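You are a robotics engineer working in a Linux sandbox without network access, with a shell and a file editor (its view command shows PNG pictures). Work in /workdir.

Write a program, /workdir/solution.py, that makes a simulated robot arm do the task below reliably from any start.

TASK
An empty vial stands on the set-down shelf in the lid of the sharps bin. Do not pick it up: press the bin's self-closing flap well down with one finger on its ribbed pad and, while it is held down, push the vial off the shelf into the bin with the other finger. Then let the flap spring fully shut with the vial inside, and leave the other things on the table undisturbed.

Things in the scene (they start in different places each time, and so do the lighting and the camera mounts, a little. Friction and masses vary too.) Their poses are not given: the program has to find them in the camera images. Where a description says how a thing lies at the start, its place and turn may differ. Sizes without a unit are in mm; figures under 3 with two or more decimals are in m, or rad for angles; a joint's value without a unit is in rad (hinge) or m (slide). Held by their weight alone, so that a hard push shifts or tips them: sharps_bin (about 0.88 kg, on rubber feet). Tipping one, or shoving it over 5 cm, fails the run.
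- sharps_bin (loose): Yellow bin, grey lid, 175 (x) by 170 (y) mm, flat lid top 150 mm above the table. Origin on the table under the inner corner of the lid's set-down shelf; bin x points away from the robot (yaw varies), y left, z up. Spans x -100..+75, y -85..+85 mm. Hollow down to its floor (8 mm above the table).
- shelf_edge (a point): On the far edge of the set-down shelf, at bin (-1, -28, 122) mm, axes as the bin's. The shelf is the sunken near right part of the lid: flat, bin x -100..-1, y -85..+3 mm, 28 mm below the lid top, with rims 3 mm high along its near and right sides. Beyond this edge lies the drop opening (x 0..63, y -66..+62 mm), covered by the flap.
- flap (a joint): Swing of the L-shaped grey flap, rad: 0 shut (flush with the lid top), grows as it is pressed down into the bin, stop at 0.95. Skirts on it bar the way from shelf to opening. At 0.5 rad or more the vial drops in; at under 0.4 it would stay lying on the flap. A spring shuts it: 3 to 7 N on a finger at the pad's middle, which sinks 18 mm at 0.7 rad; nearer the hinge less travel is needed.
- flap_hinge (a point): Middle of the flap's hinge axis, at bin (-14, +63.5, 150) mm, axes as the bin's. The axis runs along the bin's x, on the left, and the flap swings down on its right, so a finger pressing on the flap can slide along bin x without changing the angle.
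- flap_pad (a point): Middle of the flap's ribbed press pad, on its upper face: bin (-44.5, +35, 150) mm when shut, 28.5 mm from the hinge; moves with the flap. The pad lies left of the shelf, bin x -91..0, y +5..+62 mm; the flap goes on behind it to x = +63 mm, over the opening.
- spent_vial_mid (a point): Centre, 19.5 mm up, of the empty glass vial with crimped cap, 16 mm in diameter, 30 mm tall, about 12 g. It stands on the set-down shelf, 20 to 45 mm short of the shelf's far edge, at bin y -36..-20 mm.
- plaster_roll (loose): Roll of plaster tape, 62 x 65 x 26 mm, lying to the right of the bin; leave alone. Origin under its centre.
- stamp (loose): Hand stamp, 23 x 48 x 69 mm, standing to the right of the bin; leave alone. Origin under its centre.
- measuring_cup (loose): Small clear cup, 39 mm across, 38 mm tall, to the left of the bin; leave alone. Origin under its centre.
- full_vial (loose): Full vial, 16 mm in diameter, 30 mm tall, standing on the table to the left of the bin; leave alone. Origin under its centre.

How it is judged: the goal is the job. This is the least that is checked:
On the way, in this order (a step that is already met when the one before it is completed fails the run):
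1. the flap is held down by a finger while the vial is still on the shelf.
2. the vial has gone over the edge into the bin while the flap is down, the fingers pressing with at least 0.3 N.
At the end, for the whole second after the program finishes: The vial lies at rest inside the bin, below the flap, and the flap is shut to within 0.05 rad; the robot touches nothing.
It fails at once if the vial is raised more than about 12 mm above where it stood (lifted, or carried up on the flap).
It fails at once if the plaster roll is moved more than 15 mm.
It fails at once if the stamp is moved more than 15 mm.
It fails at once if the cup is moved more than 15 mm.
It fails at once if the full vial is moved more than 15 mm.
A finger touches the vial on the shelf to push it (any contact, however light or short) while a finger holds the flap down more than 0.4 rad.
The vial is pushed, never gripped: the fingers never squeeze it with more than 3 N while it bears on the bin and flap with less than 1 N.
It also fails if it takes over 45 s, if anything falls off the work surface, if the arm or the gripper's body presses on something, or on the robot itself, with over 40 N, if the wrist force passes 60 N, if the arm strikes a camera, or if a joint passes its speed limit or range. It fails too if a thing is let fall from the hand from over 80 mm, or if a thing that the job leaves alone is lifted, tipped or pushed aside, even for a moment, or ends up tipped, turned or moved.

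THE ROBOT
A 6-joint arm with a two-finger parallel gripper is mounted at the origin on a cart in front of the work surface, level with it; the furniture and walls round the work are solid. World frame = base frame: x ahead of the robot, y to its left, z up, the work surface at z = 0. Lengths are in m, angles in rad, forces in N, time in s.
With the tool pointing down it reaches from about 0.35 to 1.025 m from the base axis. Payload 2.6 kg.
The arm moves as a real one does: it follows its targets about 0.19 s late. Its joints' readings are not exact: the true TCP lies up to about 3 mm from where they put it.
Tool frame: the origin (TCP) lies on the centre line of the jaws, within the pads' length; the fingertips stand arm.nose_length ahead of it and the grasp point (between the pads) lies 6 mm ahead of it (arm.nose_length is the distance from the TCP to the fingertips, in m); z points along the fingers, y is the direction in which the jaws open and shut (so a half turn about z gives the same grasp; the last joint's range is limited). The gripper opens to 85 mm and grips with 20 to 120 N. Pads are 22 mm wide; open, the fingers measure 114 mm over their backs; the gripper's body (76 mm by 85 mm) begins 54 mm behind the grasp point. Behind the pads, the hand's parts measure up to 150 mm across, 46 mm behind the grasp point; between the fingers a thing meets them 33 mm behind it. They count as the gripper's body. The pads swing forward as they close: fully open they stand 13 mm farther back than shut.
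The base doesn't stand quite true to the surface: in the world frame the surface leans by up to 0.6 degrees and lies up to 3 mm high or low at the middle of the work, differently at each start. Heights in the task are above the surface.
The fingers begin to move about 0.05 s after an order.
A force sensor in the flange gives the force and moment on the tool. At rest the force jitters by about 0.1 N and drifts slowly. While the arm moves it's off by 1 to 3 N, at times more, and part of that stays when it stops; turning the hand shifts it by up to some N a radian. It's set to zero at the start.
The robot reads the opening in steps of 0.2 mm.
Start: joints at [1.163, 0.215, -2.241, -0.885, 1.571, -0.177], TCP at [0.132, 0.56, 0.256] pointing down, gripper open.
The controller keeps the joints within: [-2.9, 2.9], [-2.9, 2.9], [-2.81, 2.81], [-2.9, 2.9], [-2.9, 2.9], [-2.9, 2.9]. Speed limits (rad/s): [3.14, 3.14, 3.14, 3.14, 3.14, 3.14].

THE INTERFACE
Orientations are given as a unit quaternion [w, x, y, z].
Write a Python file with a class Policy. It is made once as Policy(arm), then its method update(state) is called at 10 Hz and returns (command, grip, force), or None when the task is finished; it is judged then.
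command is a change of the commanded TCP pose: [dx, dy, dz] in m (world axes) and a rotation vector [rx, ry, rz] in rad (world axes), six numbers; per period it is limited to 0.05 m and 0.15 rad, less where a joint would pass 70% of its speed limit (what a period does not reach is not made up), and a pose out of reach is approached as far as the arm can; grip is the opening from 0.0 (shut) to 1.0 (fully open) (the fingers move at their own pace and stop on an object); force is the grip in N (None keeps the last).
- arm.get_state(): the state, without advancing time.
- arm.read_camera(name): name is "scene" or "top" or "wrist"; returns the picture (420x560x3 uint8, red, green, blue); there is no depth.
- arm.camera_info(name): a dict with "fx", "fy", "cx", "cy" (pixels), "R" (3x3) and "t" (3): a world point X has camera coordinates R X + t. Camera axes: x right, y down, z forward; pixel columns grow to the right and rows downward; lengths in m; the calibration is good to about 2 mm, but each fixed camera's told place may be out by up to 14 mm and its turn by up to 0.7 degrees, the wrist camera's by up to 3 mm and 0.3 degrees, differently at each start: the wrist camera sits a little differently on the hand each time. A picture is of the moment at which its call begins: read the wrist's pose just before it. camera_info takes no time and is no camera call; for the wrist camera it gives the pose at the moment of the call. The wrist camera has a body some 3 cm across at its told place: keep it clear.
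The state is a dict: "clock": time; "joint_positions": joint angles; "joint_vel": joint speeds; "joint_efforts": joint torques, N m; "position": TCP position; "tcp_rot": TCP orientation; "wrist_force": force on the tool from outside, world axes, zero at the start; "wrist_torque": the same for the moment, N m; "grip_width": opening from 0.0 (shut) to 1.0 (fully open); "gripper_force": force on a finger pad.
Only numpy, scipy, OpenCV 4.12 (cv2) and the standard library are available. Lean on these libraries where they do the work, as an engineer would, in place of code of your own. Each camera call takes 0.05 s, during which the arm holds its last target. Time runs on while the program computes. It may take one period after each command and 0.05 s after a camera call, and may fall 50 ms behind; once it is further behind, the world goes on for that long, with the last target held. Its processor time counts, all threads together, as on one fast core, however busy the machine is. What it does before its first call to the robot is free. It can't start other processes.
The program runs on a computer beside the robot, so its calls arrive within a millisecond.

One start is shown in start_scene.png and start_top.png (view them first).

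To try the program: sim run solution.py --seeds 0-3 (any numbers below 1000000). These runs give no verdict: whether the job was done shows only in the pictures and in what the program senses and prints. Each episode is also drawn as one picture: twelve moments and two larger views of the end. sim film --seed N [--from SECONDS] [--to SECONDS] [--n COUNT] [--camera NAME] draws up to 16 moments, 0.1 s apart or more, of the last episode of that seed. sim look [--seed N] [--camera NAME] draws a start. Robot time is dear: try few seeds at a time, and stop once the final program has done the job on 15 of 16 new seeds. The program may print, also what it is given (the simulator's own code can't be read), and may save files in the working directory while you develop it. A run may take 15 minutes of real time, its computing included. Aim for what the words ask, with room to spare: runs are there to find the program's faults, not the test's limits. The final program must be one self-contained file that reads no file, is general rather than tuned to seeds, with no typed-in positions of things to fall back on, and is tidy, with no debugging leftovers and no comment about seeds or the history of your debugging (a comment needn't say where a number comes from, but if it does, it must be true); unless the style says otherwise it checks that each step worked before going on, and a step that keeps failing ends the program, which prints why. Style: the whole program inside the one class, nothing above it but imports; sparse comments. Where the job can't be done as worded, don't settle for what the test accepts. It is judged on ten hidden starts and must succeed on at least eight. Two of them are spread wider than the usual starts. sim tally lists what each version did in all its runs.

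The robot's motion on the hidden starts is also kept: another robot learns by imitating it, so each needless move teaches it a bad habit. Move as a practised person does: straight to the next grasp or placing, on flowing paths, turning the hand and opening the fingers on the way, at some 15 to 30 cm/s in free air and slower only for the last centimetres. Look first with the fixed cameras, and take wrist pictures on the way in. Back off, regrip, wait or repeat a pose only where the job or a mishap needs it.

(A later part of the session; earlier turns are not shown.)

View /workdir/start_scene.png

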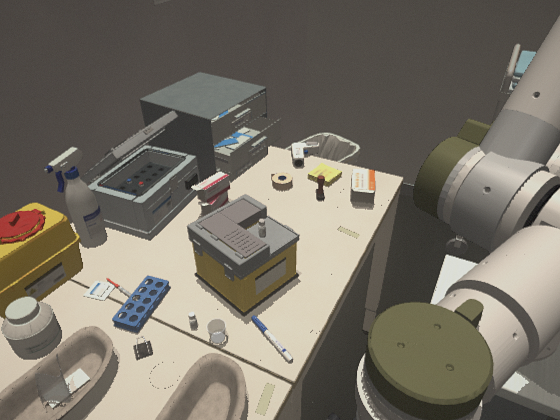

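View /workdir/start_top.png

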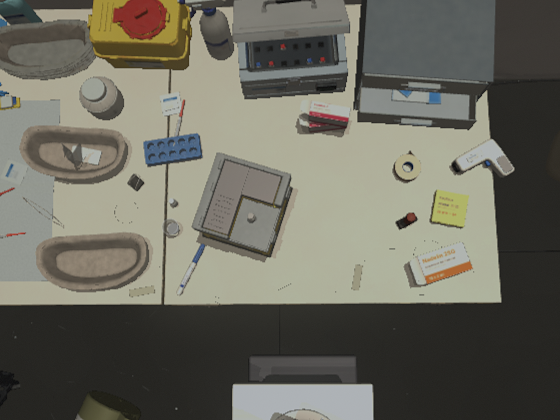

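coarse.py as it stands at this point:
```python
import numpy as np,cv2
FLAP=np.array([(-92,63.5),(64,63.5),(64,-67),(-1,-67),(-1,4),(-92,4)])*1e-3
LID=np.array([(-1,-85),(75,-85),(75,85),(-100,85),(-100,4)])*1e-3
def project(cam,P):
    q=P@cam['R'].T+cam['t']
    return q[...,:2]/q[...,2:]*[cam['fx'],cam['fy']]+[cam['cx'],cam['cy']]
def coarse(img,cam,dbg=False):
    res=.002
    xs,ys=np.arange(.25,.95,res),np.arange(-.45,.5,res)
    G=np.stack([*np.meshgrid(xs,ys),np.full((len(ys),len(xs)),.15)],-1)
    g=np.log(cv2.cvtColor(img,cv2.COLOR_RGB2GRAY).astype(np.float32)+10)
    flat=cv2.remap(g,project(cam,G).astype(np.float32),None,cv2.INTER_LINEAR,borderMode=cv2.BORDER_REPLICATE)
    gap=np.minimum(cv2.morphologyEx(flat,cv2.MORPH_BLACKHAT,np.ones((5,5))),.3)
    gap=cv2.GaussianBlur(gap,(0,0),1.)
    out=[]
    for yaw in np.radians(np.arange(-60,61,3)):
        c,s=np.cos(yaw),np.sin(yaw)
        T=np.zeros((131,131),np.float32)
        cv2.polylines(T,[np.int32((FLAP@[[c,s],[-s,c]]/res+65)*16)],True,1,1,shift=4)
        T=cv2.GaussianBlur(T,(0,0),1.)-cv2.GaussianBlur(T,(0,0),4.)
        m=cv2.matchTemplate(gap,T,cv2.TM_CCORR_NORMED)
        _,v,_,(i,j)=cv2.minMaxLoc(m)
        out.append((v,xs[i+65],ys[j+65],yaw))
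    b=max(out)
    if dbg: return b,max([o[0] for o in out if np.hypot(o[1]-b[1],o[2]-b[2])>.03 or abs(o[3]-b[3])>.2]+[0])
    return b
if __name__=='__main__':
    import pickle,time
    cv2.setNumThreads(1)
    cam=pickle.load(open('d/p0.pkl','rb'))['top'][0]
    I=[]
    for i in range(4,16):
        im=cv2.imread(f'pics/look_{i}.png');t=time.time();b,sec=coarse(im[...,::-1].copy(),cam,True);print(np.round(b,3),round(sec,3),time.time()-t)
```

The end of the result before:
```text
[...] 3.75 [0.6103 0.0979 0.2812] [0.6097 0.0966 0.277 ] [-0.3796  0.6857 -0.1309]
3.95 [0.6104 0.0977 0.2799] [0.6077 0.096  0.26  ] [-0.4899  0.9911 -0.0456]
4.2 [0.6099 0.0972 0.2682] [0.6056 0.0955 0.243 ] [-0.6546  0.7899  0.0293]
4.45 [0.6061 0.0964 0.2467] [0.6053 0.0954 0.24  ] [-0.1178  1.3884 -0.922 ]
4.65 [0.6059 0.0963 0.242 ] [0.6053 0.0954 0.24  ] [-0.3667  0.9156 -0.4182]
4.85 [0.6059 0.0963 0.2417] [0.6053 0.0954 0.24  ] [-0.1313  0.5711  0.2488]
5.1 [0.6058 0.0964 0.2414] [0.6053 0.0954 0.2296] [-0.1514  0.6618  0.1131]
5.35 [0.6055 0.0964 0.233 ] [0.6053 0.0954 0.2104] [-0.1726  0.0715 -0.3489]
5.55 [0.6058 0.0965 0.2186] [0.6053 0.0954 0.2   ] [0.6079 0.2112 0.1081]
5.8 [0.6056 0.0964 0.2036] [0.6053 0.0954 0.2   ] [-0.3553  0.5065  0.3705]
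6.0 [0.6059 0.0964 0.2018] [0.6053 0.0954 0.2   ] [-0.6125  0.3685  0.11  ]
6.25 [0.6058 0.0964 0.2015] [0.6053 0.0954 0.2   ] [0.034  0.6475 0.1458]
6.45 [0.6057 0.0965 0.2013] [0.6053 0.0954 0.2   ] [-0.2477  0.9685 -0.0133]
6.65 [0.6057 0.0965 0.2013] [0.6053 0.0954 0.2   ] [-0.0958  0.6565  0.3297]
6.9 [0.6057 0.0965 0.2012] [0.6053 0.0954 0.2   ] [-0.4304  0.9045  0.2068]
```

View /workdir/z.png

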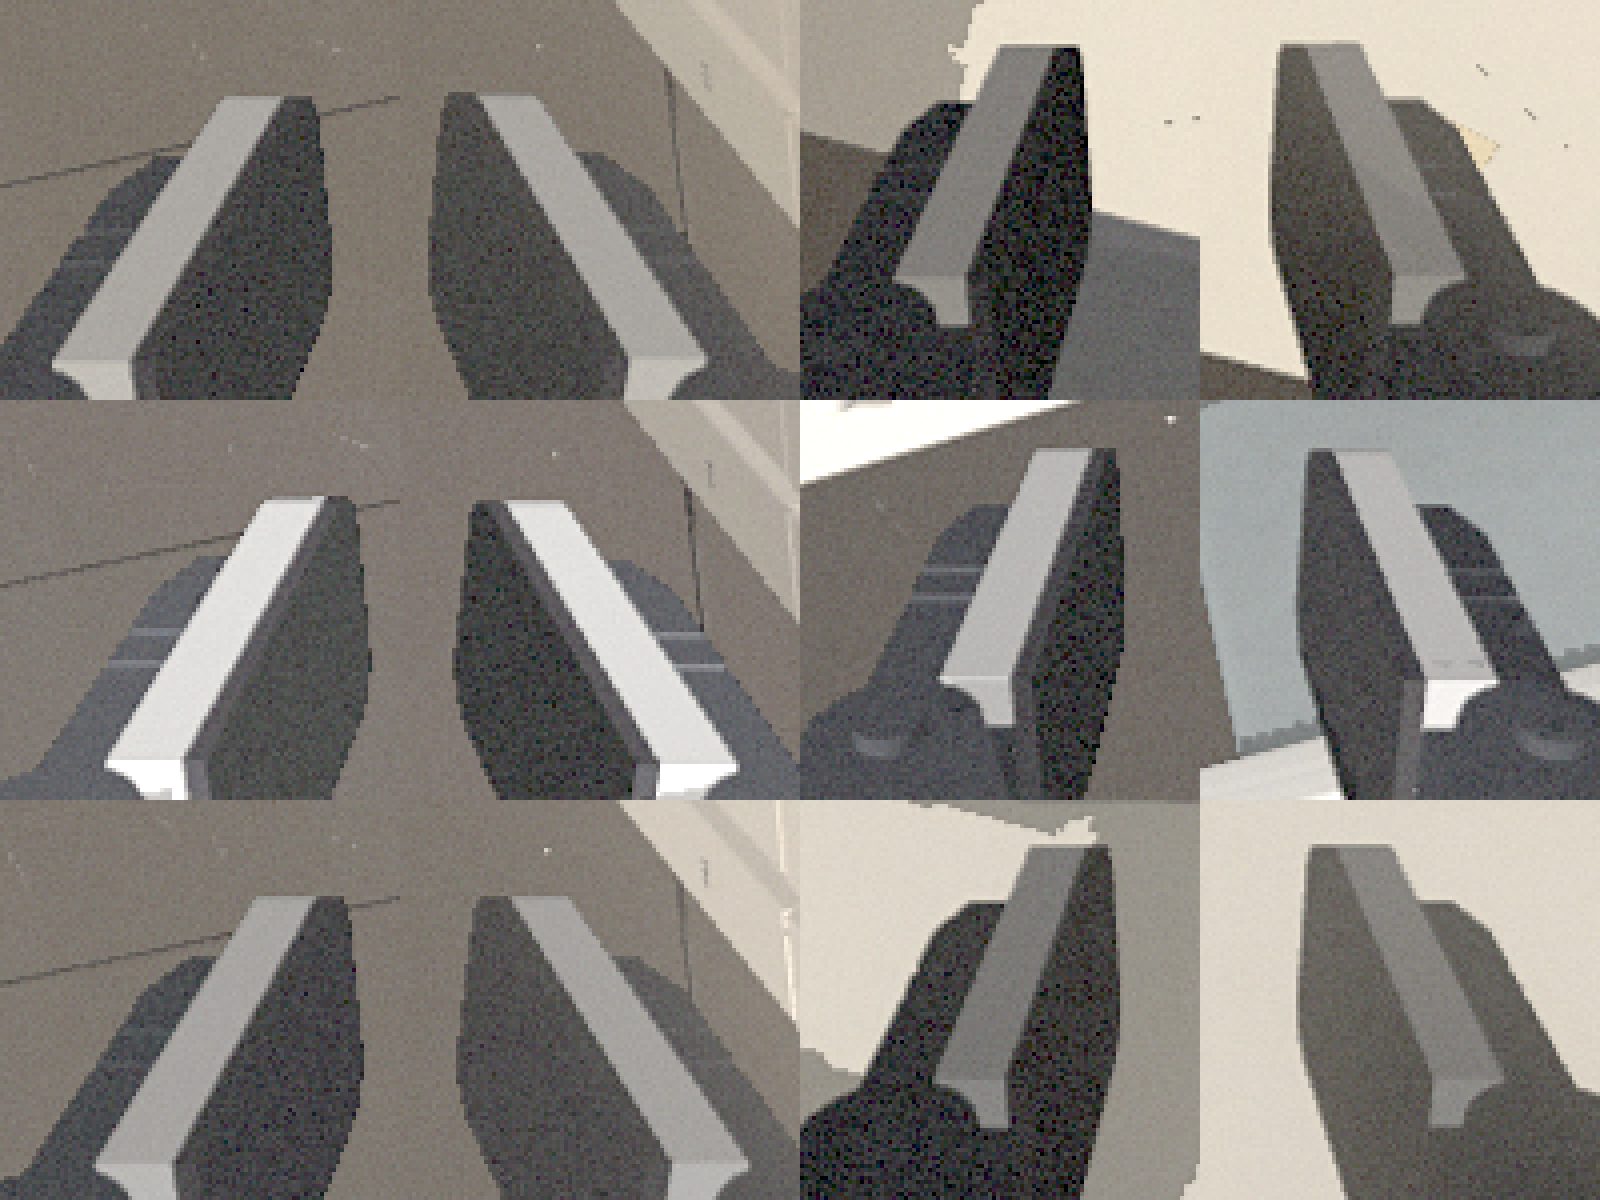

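```bash
cd /workdir; cat > vis.py <<'E'
import cv2, numpy as np
from scipy.optimize import least_squares
from scipy.spatial.transform import Rotation
class V:
    LID = np.array([
        [(-95, 84.5, 149), (70, 84.5, 149)], [(5, -84.5, 149), (70, -84.5, 149)],
        [(-99.5, 10, 149), (-99.5, 80, 149)], [(74.5, -80, 149), (74.5, 80, 149)],
        [(-90, 62.5, 150), (62, 62.5, 150)], [(2, -66.5, 150), (62, -66.5, 150)],
        [(-91.5, 8, 150), (-91.5, 60, 150)], [(63.5, -64, 150), (63.5, 60, 150)],
        [(-90, 5, 150), (62, 5, 150)], [(0, -82, 150), (0, 2, 150)],
        [(-100, -80, 125), (-100, -2, 125)], [(-95, -85, 125), (-8, -85, 125)]]) / 1000
    @staticmethod
    def project(cam, points):
        q = points @ cam["R"].T + cam["t"]
        return q[..., :2] / q[..., 2:] * [cam["fx"], cam["fy"]] + [cam["cx"], cam["cy"]]
    @staticmethod
    def place(pose, points):
        c, s = np.cos(pose[3]), np.sin(pose[3])
        return np.asarray(points) @ [[c, s, 0], [-s, c, 0], [0, 0, 1]] + pose[:3]
    @staticmethod
    def logimg(im): return np.log(im.astype(np.float32) + 20)
    def plan_view(self, image, cam, pose, z, xs, ys):
        corners = np.array([(0, 0), (-1, 0), (-1, -1), (0, -1)])
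        seen = self.project(cam, self.place(pose, [(xs[i], ys[j], z) for i, j in corners]))
        size = len(xs), len(ys)
        warp = cv2.getPerspectiveTransform(np.float32(corners % size), np.float32(seen))
        return cv2.warpPerspective(image, warp, size, flags=cv2.INTER_LINEAR | cv2.WARP_INVERSE_MAP, borderMode=cv2.BORDER_REPLICATE)
    @staticmethod
    def edge_field(view, soft):
        gx, gy = (cv2.Sobel(view, cv2.CV_32F, *d, scale=1 / 8) for d in ((1, 0), (0, 1)))
        mean = np.full((1, 3), 1 / 3)
        xx, yy, xy = (cv2.transform(a, mean) for a in (gx * gx, gy * gy, gx * gy))
        return np.dstack([xx - yy, 2 * xy]) / (xx + yy + soft ** 2)[..., None]
    def search_lid(self, image, cam, around, span, turns, res):
        half = 0.135
        xs, ys = (np.arange(-s - half, s + half, res) for s in span)
        field = self.edge_field(self.plan_view(image, cam, around, 0.15, xs, ys), 0.02)
        field = cv2.pyrDown(field)
        n = int(half / res / 2)
        found = []
        for turn in turns:
            template = np.zeros((2 * n + 1, 2 * n + 1, 2), np.float32)
            for a, b in self.place([0, 0, 0, turn], self.LID[self.LID[:,0,2]>.14])[..., :2] / (2 * res) + n:
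                angle = 2 * np.arctan2(*(b - a)[::-1])
                cv2.line(template, np.int32(a * 16), np.int32(b * 16), (-np.cos(angle), -np.sin(angle)), shift=4)
            score = cv2.matchTemplate(field, template, cv2.TM_CCORR) / np.sum(template ** 2)
            _, best, _, (i, j) = cv2.minMaxLoc(score)
            found.append((best, *self.place(around, [xs[2 * (i + n)], ys[2 * (j + n)], 0]), around[3] + turn))
        self.found=found
        best, *pose = max(found)
        return np.array(pose), best
    @staticmethod
    def pieces(edges, length):
        out = []
        for a, b in edges:
            knots = np.linspace(a, b, max(1, round(np.linalg.norm(b - a) / length)) + 1)
            out += zip(knots[:-1], knots[1:])
        return np.array(out)
    def profiles(self, image, ends, reach):
        along = ends[:, 1] - ends[:, 0]
        normal = along[:, ::-1] * [1, -1] / np.linalg.norm(along, axis=1, keepdims=True)
        steps = np.arange(-reach - 1, reach + 1.1, 0.5)
        grid = (ends[:, 0, None, None] + along[:, None, None] * np.linspace(0, 1, 16)[:, None]
                + normal[:, None, None] * steps[:, None, None])
        strips = cv2.remap(image, np.float32(grid.reshape(-1, 16, 2)), None, cv2.INTER_LINEAR, borderValue=(np.nan,) * 3)
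        shade = strips.mean(1).reshape(len(ends), -1, 3)
        return normal, steps[2:-2], shade[:, 4:] - shade[:, :-4]
    def fit_edges(self, image, pixels, guess, reaches):
        for reach in reaches:
            ends = pixels(guess)
            normal, steps, slope = self.profiles(image, ends, reach)
            strength = np.linalg.norm(slope, axis=2)
            seen = np.isfinite(strength).all(1)
            strength = np.nan_to_num(strength)
            peak = strength.max(1)
            top = steps[strength.argmax(1)]
            w = strength ** 2 * (abs(steps - top[:, None]) <= 1) + 1e-9
            target = (ends.mean(1) * normal).sum(1) + w @ steps / w.sum(1)
            weight = seen * peak / (peak + 0.15)
            miss = lambda p: (pixels(p).mean(1) * normal).sum(1) - target
            guess = least_squares(lambda p: weight * miss(p), guess, loss="cauchy", f_scale=reach / 6, x_scale="jac", max_nfev=8).x
        self.miss=miss(guess);self.weight=weight
        return guess, np.mean((abs(miss(guess)) < 1.5)[seen] & (peak[seen] > 0.04))
E
cat > t1.py <<'E'
from vis import *
import pickle,time,glob
cv2.setNumThreads(1)
np.set_printoptions(precision=4,suppress=True,linewidth=160)
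v=V()
cam=pickle.load(open('d/p0.pkl','rb'))['top'][0]
def top(im,cam):
    t=time.time()
    p,b=v.search_lid(v.logimg(im),cam,np.array([.6,.05,0,0]),(.25,.35),np.radians(np.arange(-48,49,4)),.002)
    sec=max([o[0] for o in v.found if np.hypot(o[1]-p[0],o[2]-p[1])>.03 or abs(o[4]-p[3])>.2]+[0])
    print('top',p,round(b,3),round(sec,3),round(time.time()-t,3));return p
for i in range(4,16): top(cv2.imread(f'pics/look_{i}.png')[...,::-1],cam)
P=v.pieces(v.LID,.015)
rows=[]
for f in sorted(glob.glob('d/p1_*')):
    D=pickle.load(open(f,'rb'));p0=top(D['top'][1],D['top'][0]);row=[]
    for k in range(4,14):
        st,c,im=D['w'][k];t=time.time();L=v.logimg(im)
        p,b=v.search_lid(L,c,p0,(.04,.04),np.radians(np.arange(-6,7,2)),.001)
        t1=time.time()
        q,g=v.fit_edges(L,lambda p:v.project(c,v.place(p,P)),p,(8,5,3))
        print(k,st['position'],p,round(b,2),q,round(g,2),round(t1-t,3),round(time.time()-t1,3))
        if k in(6,12):
            o=cv2.resize(np.uint8(255*np.clip(im[...,::-1]/200.,0,1)**.7),None,fx=2,fy=2)
            for a,b in v.project(c,v.place(q,v.LID))*2+.5: cv2.line(o,np.int32(a*16),np.int32(b*16),(0,0,255),1,shift=4)
            row.append(o[:720,200:1100])
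    rows.append(cv2.hconcat(row))
cv2.imwrite('z.png',cv2.vconcat(rows))
E
python3 t1.py
```

View /workdir/z.png

```text
top [0.499  0.009  0.     0.0698] 0.716 0.264 1.66
top [ 0.607   0.153   0.     -0.2793] 0.656 0.297 1.407
top [ 0.599   0.013   0.     -0.1396] 0.662 0.317 0.538
top [ 0.595   0.029   0.     -0.1396] 0.67 0.308 1.218
top [ 0.623   0.117   0.     -0.2094] 0.632 0.314 0.764
top [0.539  0.141  0.     0.2793] 0.669 0.297 0.854
top [ 0.523  -0.051   0.      0.1396] 0.682 0.312 0.518
top [ 0.583   0.025   0.     -0.2094] 0.677 0.281 0.441
top [ 0.487   0.097   0.     -0.3491] 0.743 0.288 0.472
top [ 0.639   0.037   0.     -0.2793] 0.674 0.325 0.824
top [ 0.575   0.097   0.     -0.1396] 0.668 0.246 1.414
top [0.671  0.105  0.     0.2793] 0.604 0.286 0.396
top [ 0.471   0.089   0.     -0.3491] 0.683 0.307 0.636
4 [0.352  0.2154 0.2786] [ 0.4868  0.0886  0.     -0.3142] 0.22 [ 0.4877  0.0933  0.0186 -0.3185] 0.71 0.108 0.036
5 [0.4046 0.1266 0.2834] [ 0.4854  0.0848  0.     -0.3491] 0.45 [ 0.485   0.0861 -0.0059 -0.3303] 0.75 0.087 0.024
6 [0.4168 0.1092 0.2813] [ 0.4861  0.0867  0.     -0.3491] 0.43 [ 0.4852  0.0866 -0.0038 -0.3221] 0.77 0.12 0.057
7 [0.417  0.109  0.2798] [ 0.4861  0.0867  0.     -0.3491] 0.43 [ 0.4848  0.087  -0.0047 -0.323 ] 0.74 0.116 0.029
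8 [0.4156 0.109  0.2593] [ 0.4854  0.0848  0.     -0.3491] 0.39 [ 0.4845  0.0871 -0.006  -0.3222] 0.74 0.083 0.023
9 [0.4128 0.1098 0.2417] [ 0.4854  0.0848  0.     -0.3491] 0.37 [ 0.4841  0.0873 -0.006  -0.3256] 0.81 0.086 0.035
10 [0.4128 0.1105 0.2404] [ 0.4854  0.0848  0.     -0.3491] 0.37 [ 0.4841  0.0875 -0.0066 -0.325 ] 0.83 0.093 0.026
11 [0.4128 0.1105 0.219 ] [ 0.4854  0.0848  0.     -0.3491] 0.34 [ 0.4841  0.0874 -0.0069 -0.3253] 0.74 0.076 0.022
12 [0.4126 0.1103 0.2016] [ 0.4854  0.0848  0.     -0.3491] 0.3 [ 0.4848  0.0874 -0.0056 -0.3204] 0.75 0.075 0.03
13 [0.4123 0.1103 0.2012] [ 0.4854  0.0848  0.     -0.3491] 0.3 [ 0.4847  0.0874 -0.0055 -0.3198] 0.79 0.079 0.028
top [0.579  0.053  0.     0.2793] 0.606 0.291 1.222
4 [0.4344 0.163  0.2817] [0.5918 0.0411 0.     0.3142] 0.32 [ 0.5909  0.0408 -0.0016  0.3269] 1.0 0.104 0.023
5 [0.5109 0.0608 0.2865] [0.5918 0.0411 0.     0.3142] 0.46 [ 0.5901  0.0407 -0.0021  0.3212] 0.62 0.095 0.024
6 [0.5271 0.0417 0.2846] [0.5899 0.0405 0.     0.3142] 0.45 [ 0.5904  0.0404 -0.0025  0.3279] 0.63 0.082 0.03
7 [0.5274 0.0413 0.2832] [0.5899 0.0405 0.     0.3142] 0.43 [ 0.5904  0.0403 -0.0024  0.3288] 0.63 0.092 0.027
8 [0.5254 0.0403 0.2623] [0.5918 0.0411 0.     0.3142] 0.42 [ 0.5904  0.0403 -0.0021  0.3266] 0.71 0.114 0.059
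9 [0.523  0.0397 0.2451] [0.5918 0.0411 0.     0.3142] 0.39 [ 0.5904  0.0404 -0.0024  0.3285] 0.6 0.084 0.028
10 [0.5231 0.0397 0.2437] [0.5918 0.0411 0.     0.3142] 0.38 [ 0.5904  0.0405 -0.0018  0.325 ] 0.67 0.08 0.026
11 [0.5229 0.0397 0.222 ] [0.5918 0.0411 0.     0.3142] 0.37 [ 0.5906  0.0405 -0.002   0.3268] 0.67 0.091 0.063
12 [0.5229 0.0397 0.205 ] [0.5918 0.0411 0.     0.3142] 0.34 [ 0.5907  0.0404 -0.0021  0.3253] 0.59 0.108 0.025
13 [0.5228 0.0398 0.2046] [0.5918 0.0411 0.     0.3142] 0.33 [ 0.5908  0.0405 -0.0021  0.325 ] 0.52 0.084 0.027
top [0.667  0.109  0.     0.2793] 0.632 0.287 0.54
4 [0.4979 0.2063 0.2793] [0.6696 0.0962 0.     0.2793] 0.3 [ 0.6682  0.0941 -0.0009  0.2598] 0.88 0.083 0.026
5 [0.5911 0.1152 0.2827] [0.6683 0.0938 0.     0.2443] 0.4 [ 0.669   0.0939 -0.0044  0.2513] 0.53 0.082 0.031
6 [0.6101 0.0981 0.2813] [0.6683 0.0938 0.     0.2443] 0.5 [ 0.6669  0.0931 -0.0038  0.2503] 0.64 0.08 0.029
7 [0.6104 0.0977 0.2799] [0.6683 0.0938 0.     0.2443] 0.49 [ 0.6669  0.093  -0.0039  0.2497] 0.66 0.082 0.031
8 [0.6083 0.0969 0.2589] [0.6683 0.0938 0.     0.2443] 0.34 [ 0.6679  0.0935 -0.0025  0.255 ] 0.53 0.071 0.028
9 [0.6059 0.0963 0.2417] [0.6683 0.0938 0.     0.2793] 0.35 [ 0.668   0.0934 -0.0022  0.2567] 0.49 0.077 0.027
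10 [0.6061 0.0965 0.2404] [0.6683 0.0938 0.     0.2793] 0.35 [ 0.6686  0.0931 -0.0013  0.2577] 0.68 0.083 0.024
11 [0.6058 0.0965 0.2186] [0.6683 0.0938 0.     0.2793] 0.36 [ 0.6682  0.093  -0.0014  0.2558] 0.6 0.099 0.026
12 [0.6059 0.0964 0.2017] [0.6683 0.0938 0.     0.2793] 0.33 [ 0.6682  0.0929 -0.0014  0.2565] 0.54 0.082 0.029
13 [0.6058 0.0965 0.2013] [0.6683 0.0938 0.     0.2793] 0.32 [ 0.6682  0.0929 -0.0014  0.2556] 0.56 0.084 0.031
```

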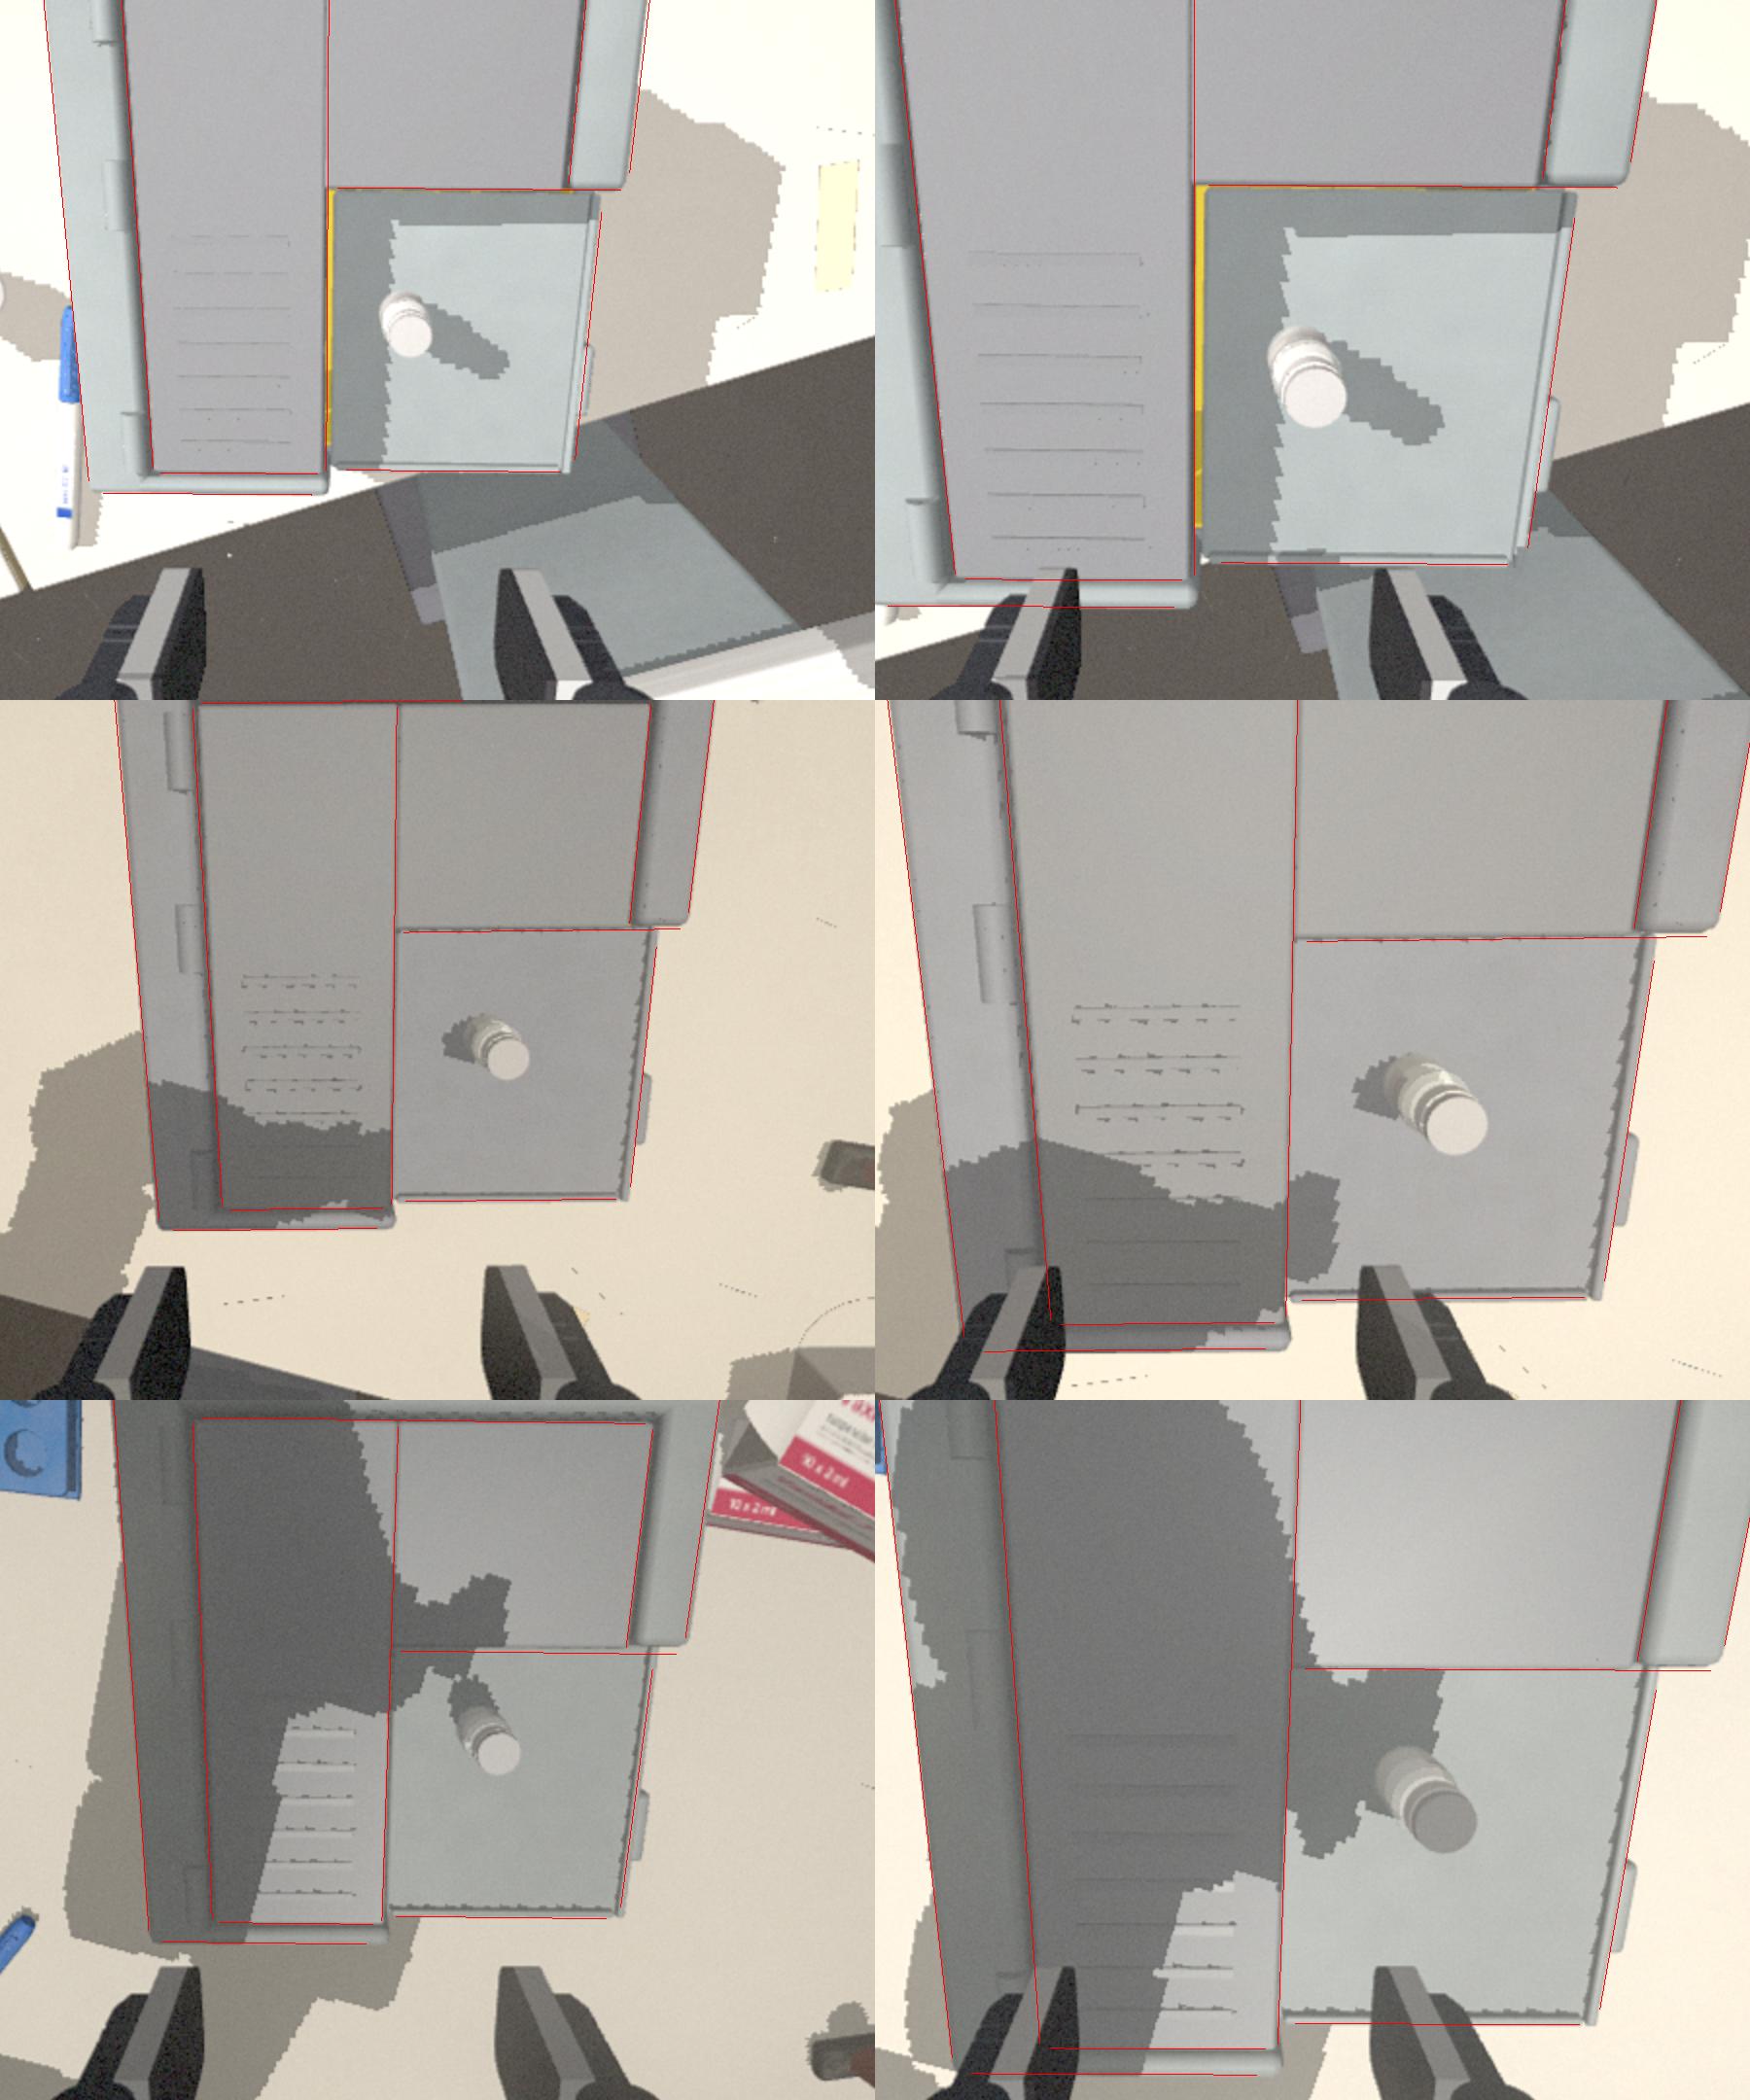

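```bash
cd /workdir; python3 -c "import matplotlib" ; cat > t2.py <<'E'
from vis import *
import pickle,time,glob
np.set_printoptions(precision=4,suppress=True,linewidth=160)
v=V()
S=np.array([[(-95, 84.6, 148.5), (70, 84.6, 148.5)], [(5, -84.6, 148.5), (70, -84.6, 148.5)],[(-99.4, 10, 149), (-99.4, 80, 149)],[(-99.8, -80, 124.5), (-99.8, -2, 124.5)]])/1000
P=v.pieces(S,.015)
init={'468':[.4848,.087,-.005,-.323],'580':[.5904,.0404,-.002,.327],'664':[.668,.093,-.002,.256]}
rows=[]
for f in sorted(glob.glob('d/p1_*')):
    D=pickle.load(open(f,'rb'));p=np.array(init[f[5:8]]);row=[]
    for k in (6,7,8,9,10,11,12,13):
        st,c,im=D['w'][k];L=v.logimg(im)
        q,g=v.fit_edges(L,lambda p:v.project(c,v.place(p,P)),p,(5,3,3))
        print(k,q,round(g,2),np.std(v.miss[v.weight>0]).round(2))
        if k in(7,13):
            xs=np.arange(-.11,.08,.00025);ys=np.arange(.095,-.095,-.00025)
            o=v.plan_view(im,c,q,.15,xs,ys).transpose(1,0,2)[::-1,:,::-1]
            o=np.ascontiguousarray(np.uint8(255*np.clip(o/200.,0,1)**.7))
            for a,b in np.array([[(-91,62),(63,62)],[(-91,5),(63,5)],[(0,-66),(63,-66)],[(0,-85),(0,5)],[(-91,5),(-91,62)],[(63,-66),(63,62)],[(-100,85),(75,85)],[(0,-85),(75,-85)],[(-100,5),(-100,85)]]):
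                for u in np.linspace(a,b,8): cv2.circle(o,(int((95-u[1])*4),int(len(xs)-1-(u[0]+110)*4)),1,(0,0,255),-1)
            row.append(o)
    rows.append(cv2.vconcat(row))
cv2.imwrite('z.png',cv2.hconcat(rows))
E
python3 t2.py
```

View /workdir/z.png

```text
6 [ 0.4844  0.0872 -0.0047 -0.3263] 0.95 0.63
7 [ 0.4845  0.0873 -0.0049 -0.3263] 0.95 0.64
8 [ 0.4842  0.0874 -0.0059 -0.3281] 0.95 0.4
9 [ 0.4843  0.0875 -0.0051 -0.3267] 0.9 0.66
10 [ 0.4843  0.0875 -0.0054 -0.3266] 0.9 0.64
11 [ 0.4841  0.0875 -0.0064 -0.3276] 0.85 0.93
12 [ 0.4843  0.0875 -0.0052 -0.3264] 0.95 0.62
13 [ 0.4844  0.0875 -0.0051 -0.3251] 0.95 0.72
6 [ 0.59    0.0404 -0.0017  0.3183] 0.87 0.91
7 [ 0.5901  0.0404 -0.0017  0.3185] 0.83 1.06
8 [ 0.5899  0.0403 -0.0018  0.317 ] 0.91 0.82
9 [ 0.5898  0.0403 -0.0018  0.3172] 0.86 0.93
10 [ 0.5898  0.0403 -0.0018  0.3165] 0.86 0.85
11 [ 0.5897  0.0402 -0.0017  0.3169] 1.0 0.34
12 [ 0.5896  0.0401 -0.0018  0.3168] 0.86 0.93
13 [ 0.5896  0.0402 -0.0018  0.3166] 0.95 0.62
6 [ 0.6699  0.0937 -0.0007  0.2585] 0.74 1.06
7 [ 0.67    0.0937 -0.0008  0.2571] 0.78 1.04
8 [ 0.6702  0.0937 -0.0009  0.2565] 0.65 1.5
9 [ 0.6684  0.0931 -0.0009  0.2577] 0.78 1.05
10 [ 0.6687  0.0932 -0.0009  0.2575] 0.78 0.9
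11 [ 0.6682  0.093  -0.0009  0.2568] 0.76 1.18
12 [ 0.6683  0.093  -0.0009  0.2587] 0.71 1.28
13 [ 0.6682  0.0929 -0.0008  0.2587] 0.75 1.29
Traceback (most recent call last):
  File "<string>", line 1, in <module>
    import matplotlib
ModuleNotFoundError: No module named 'matplotlib'
```

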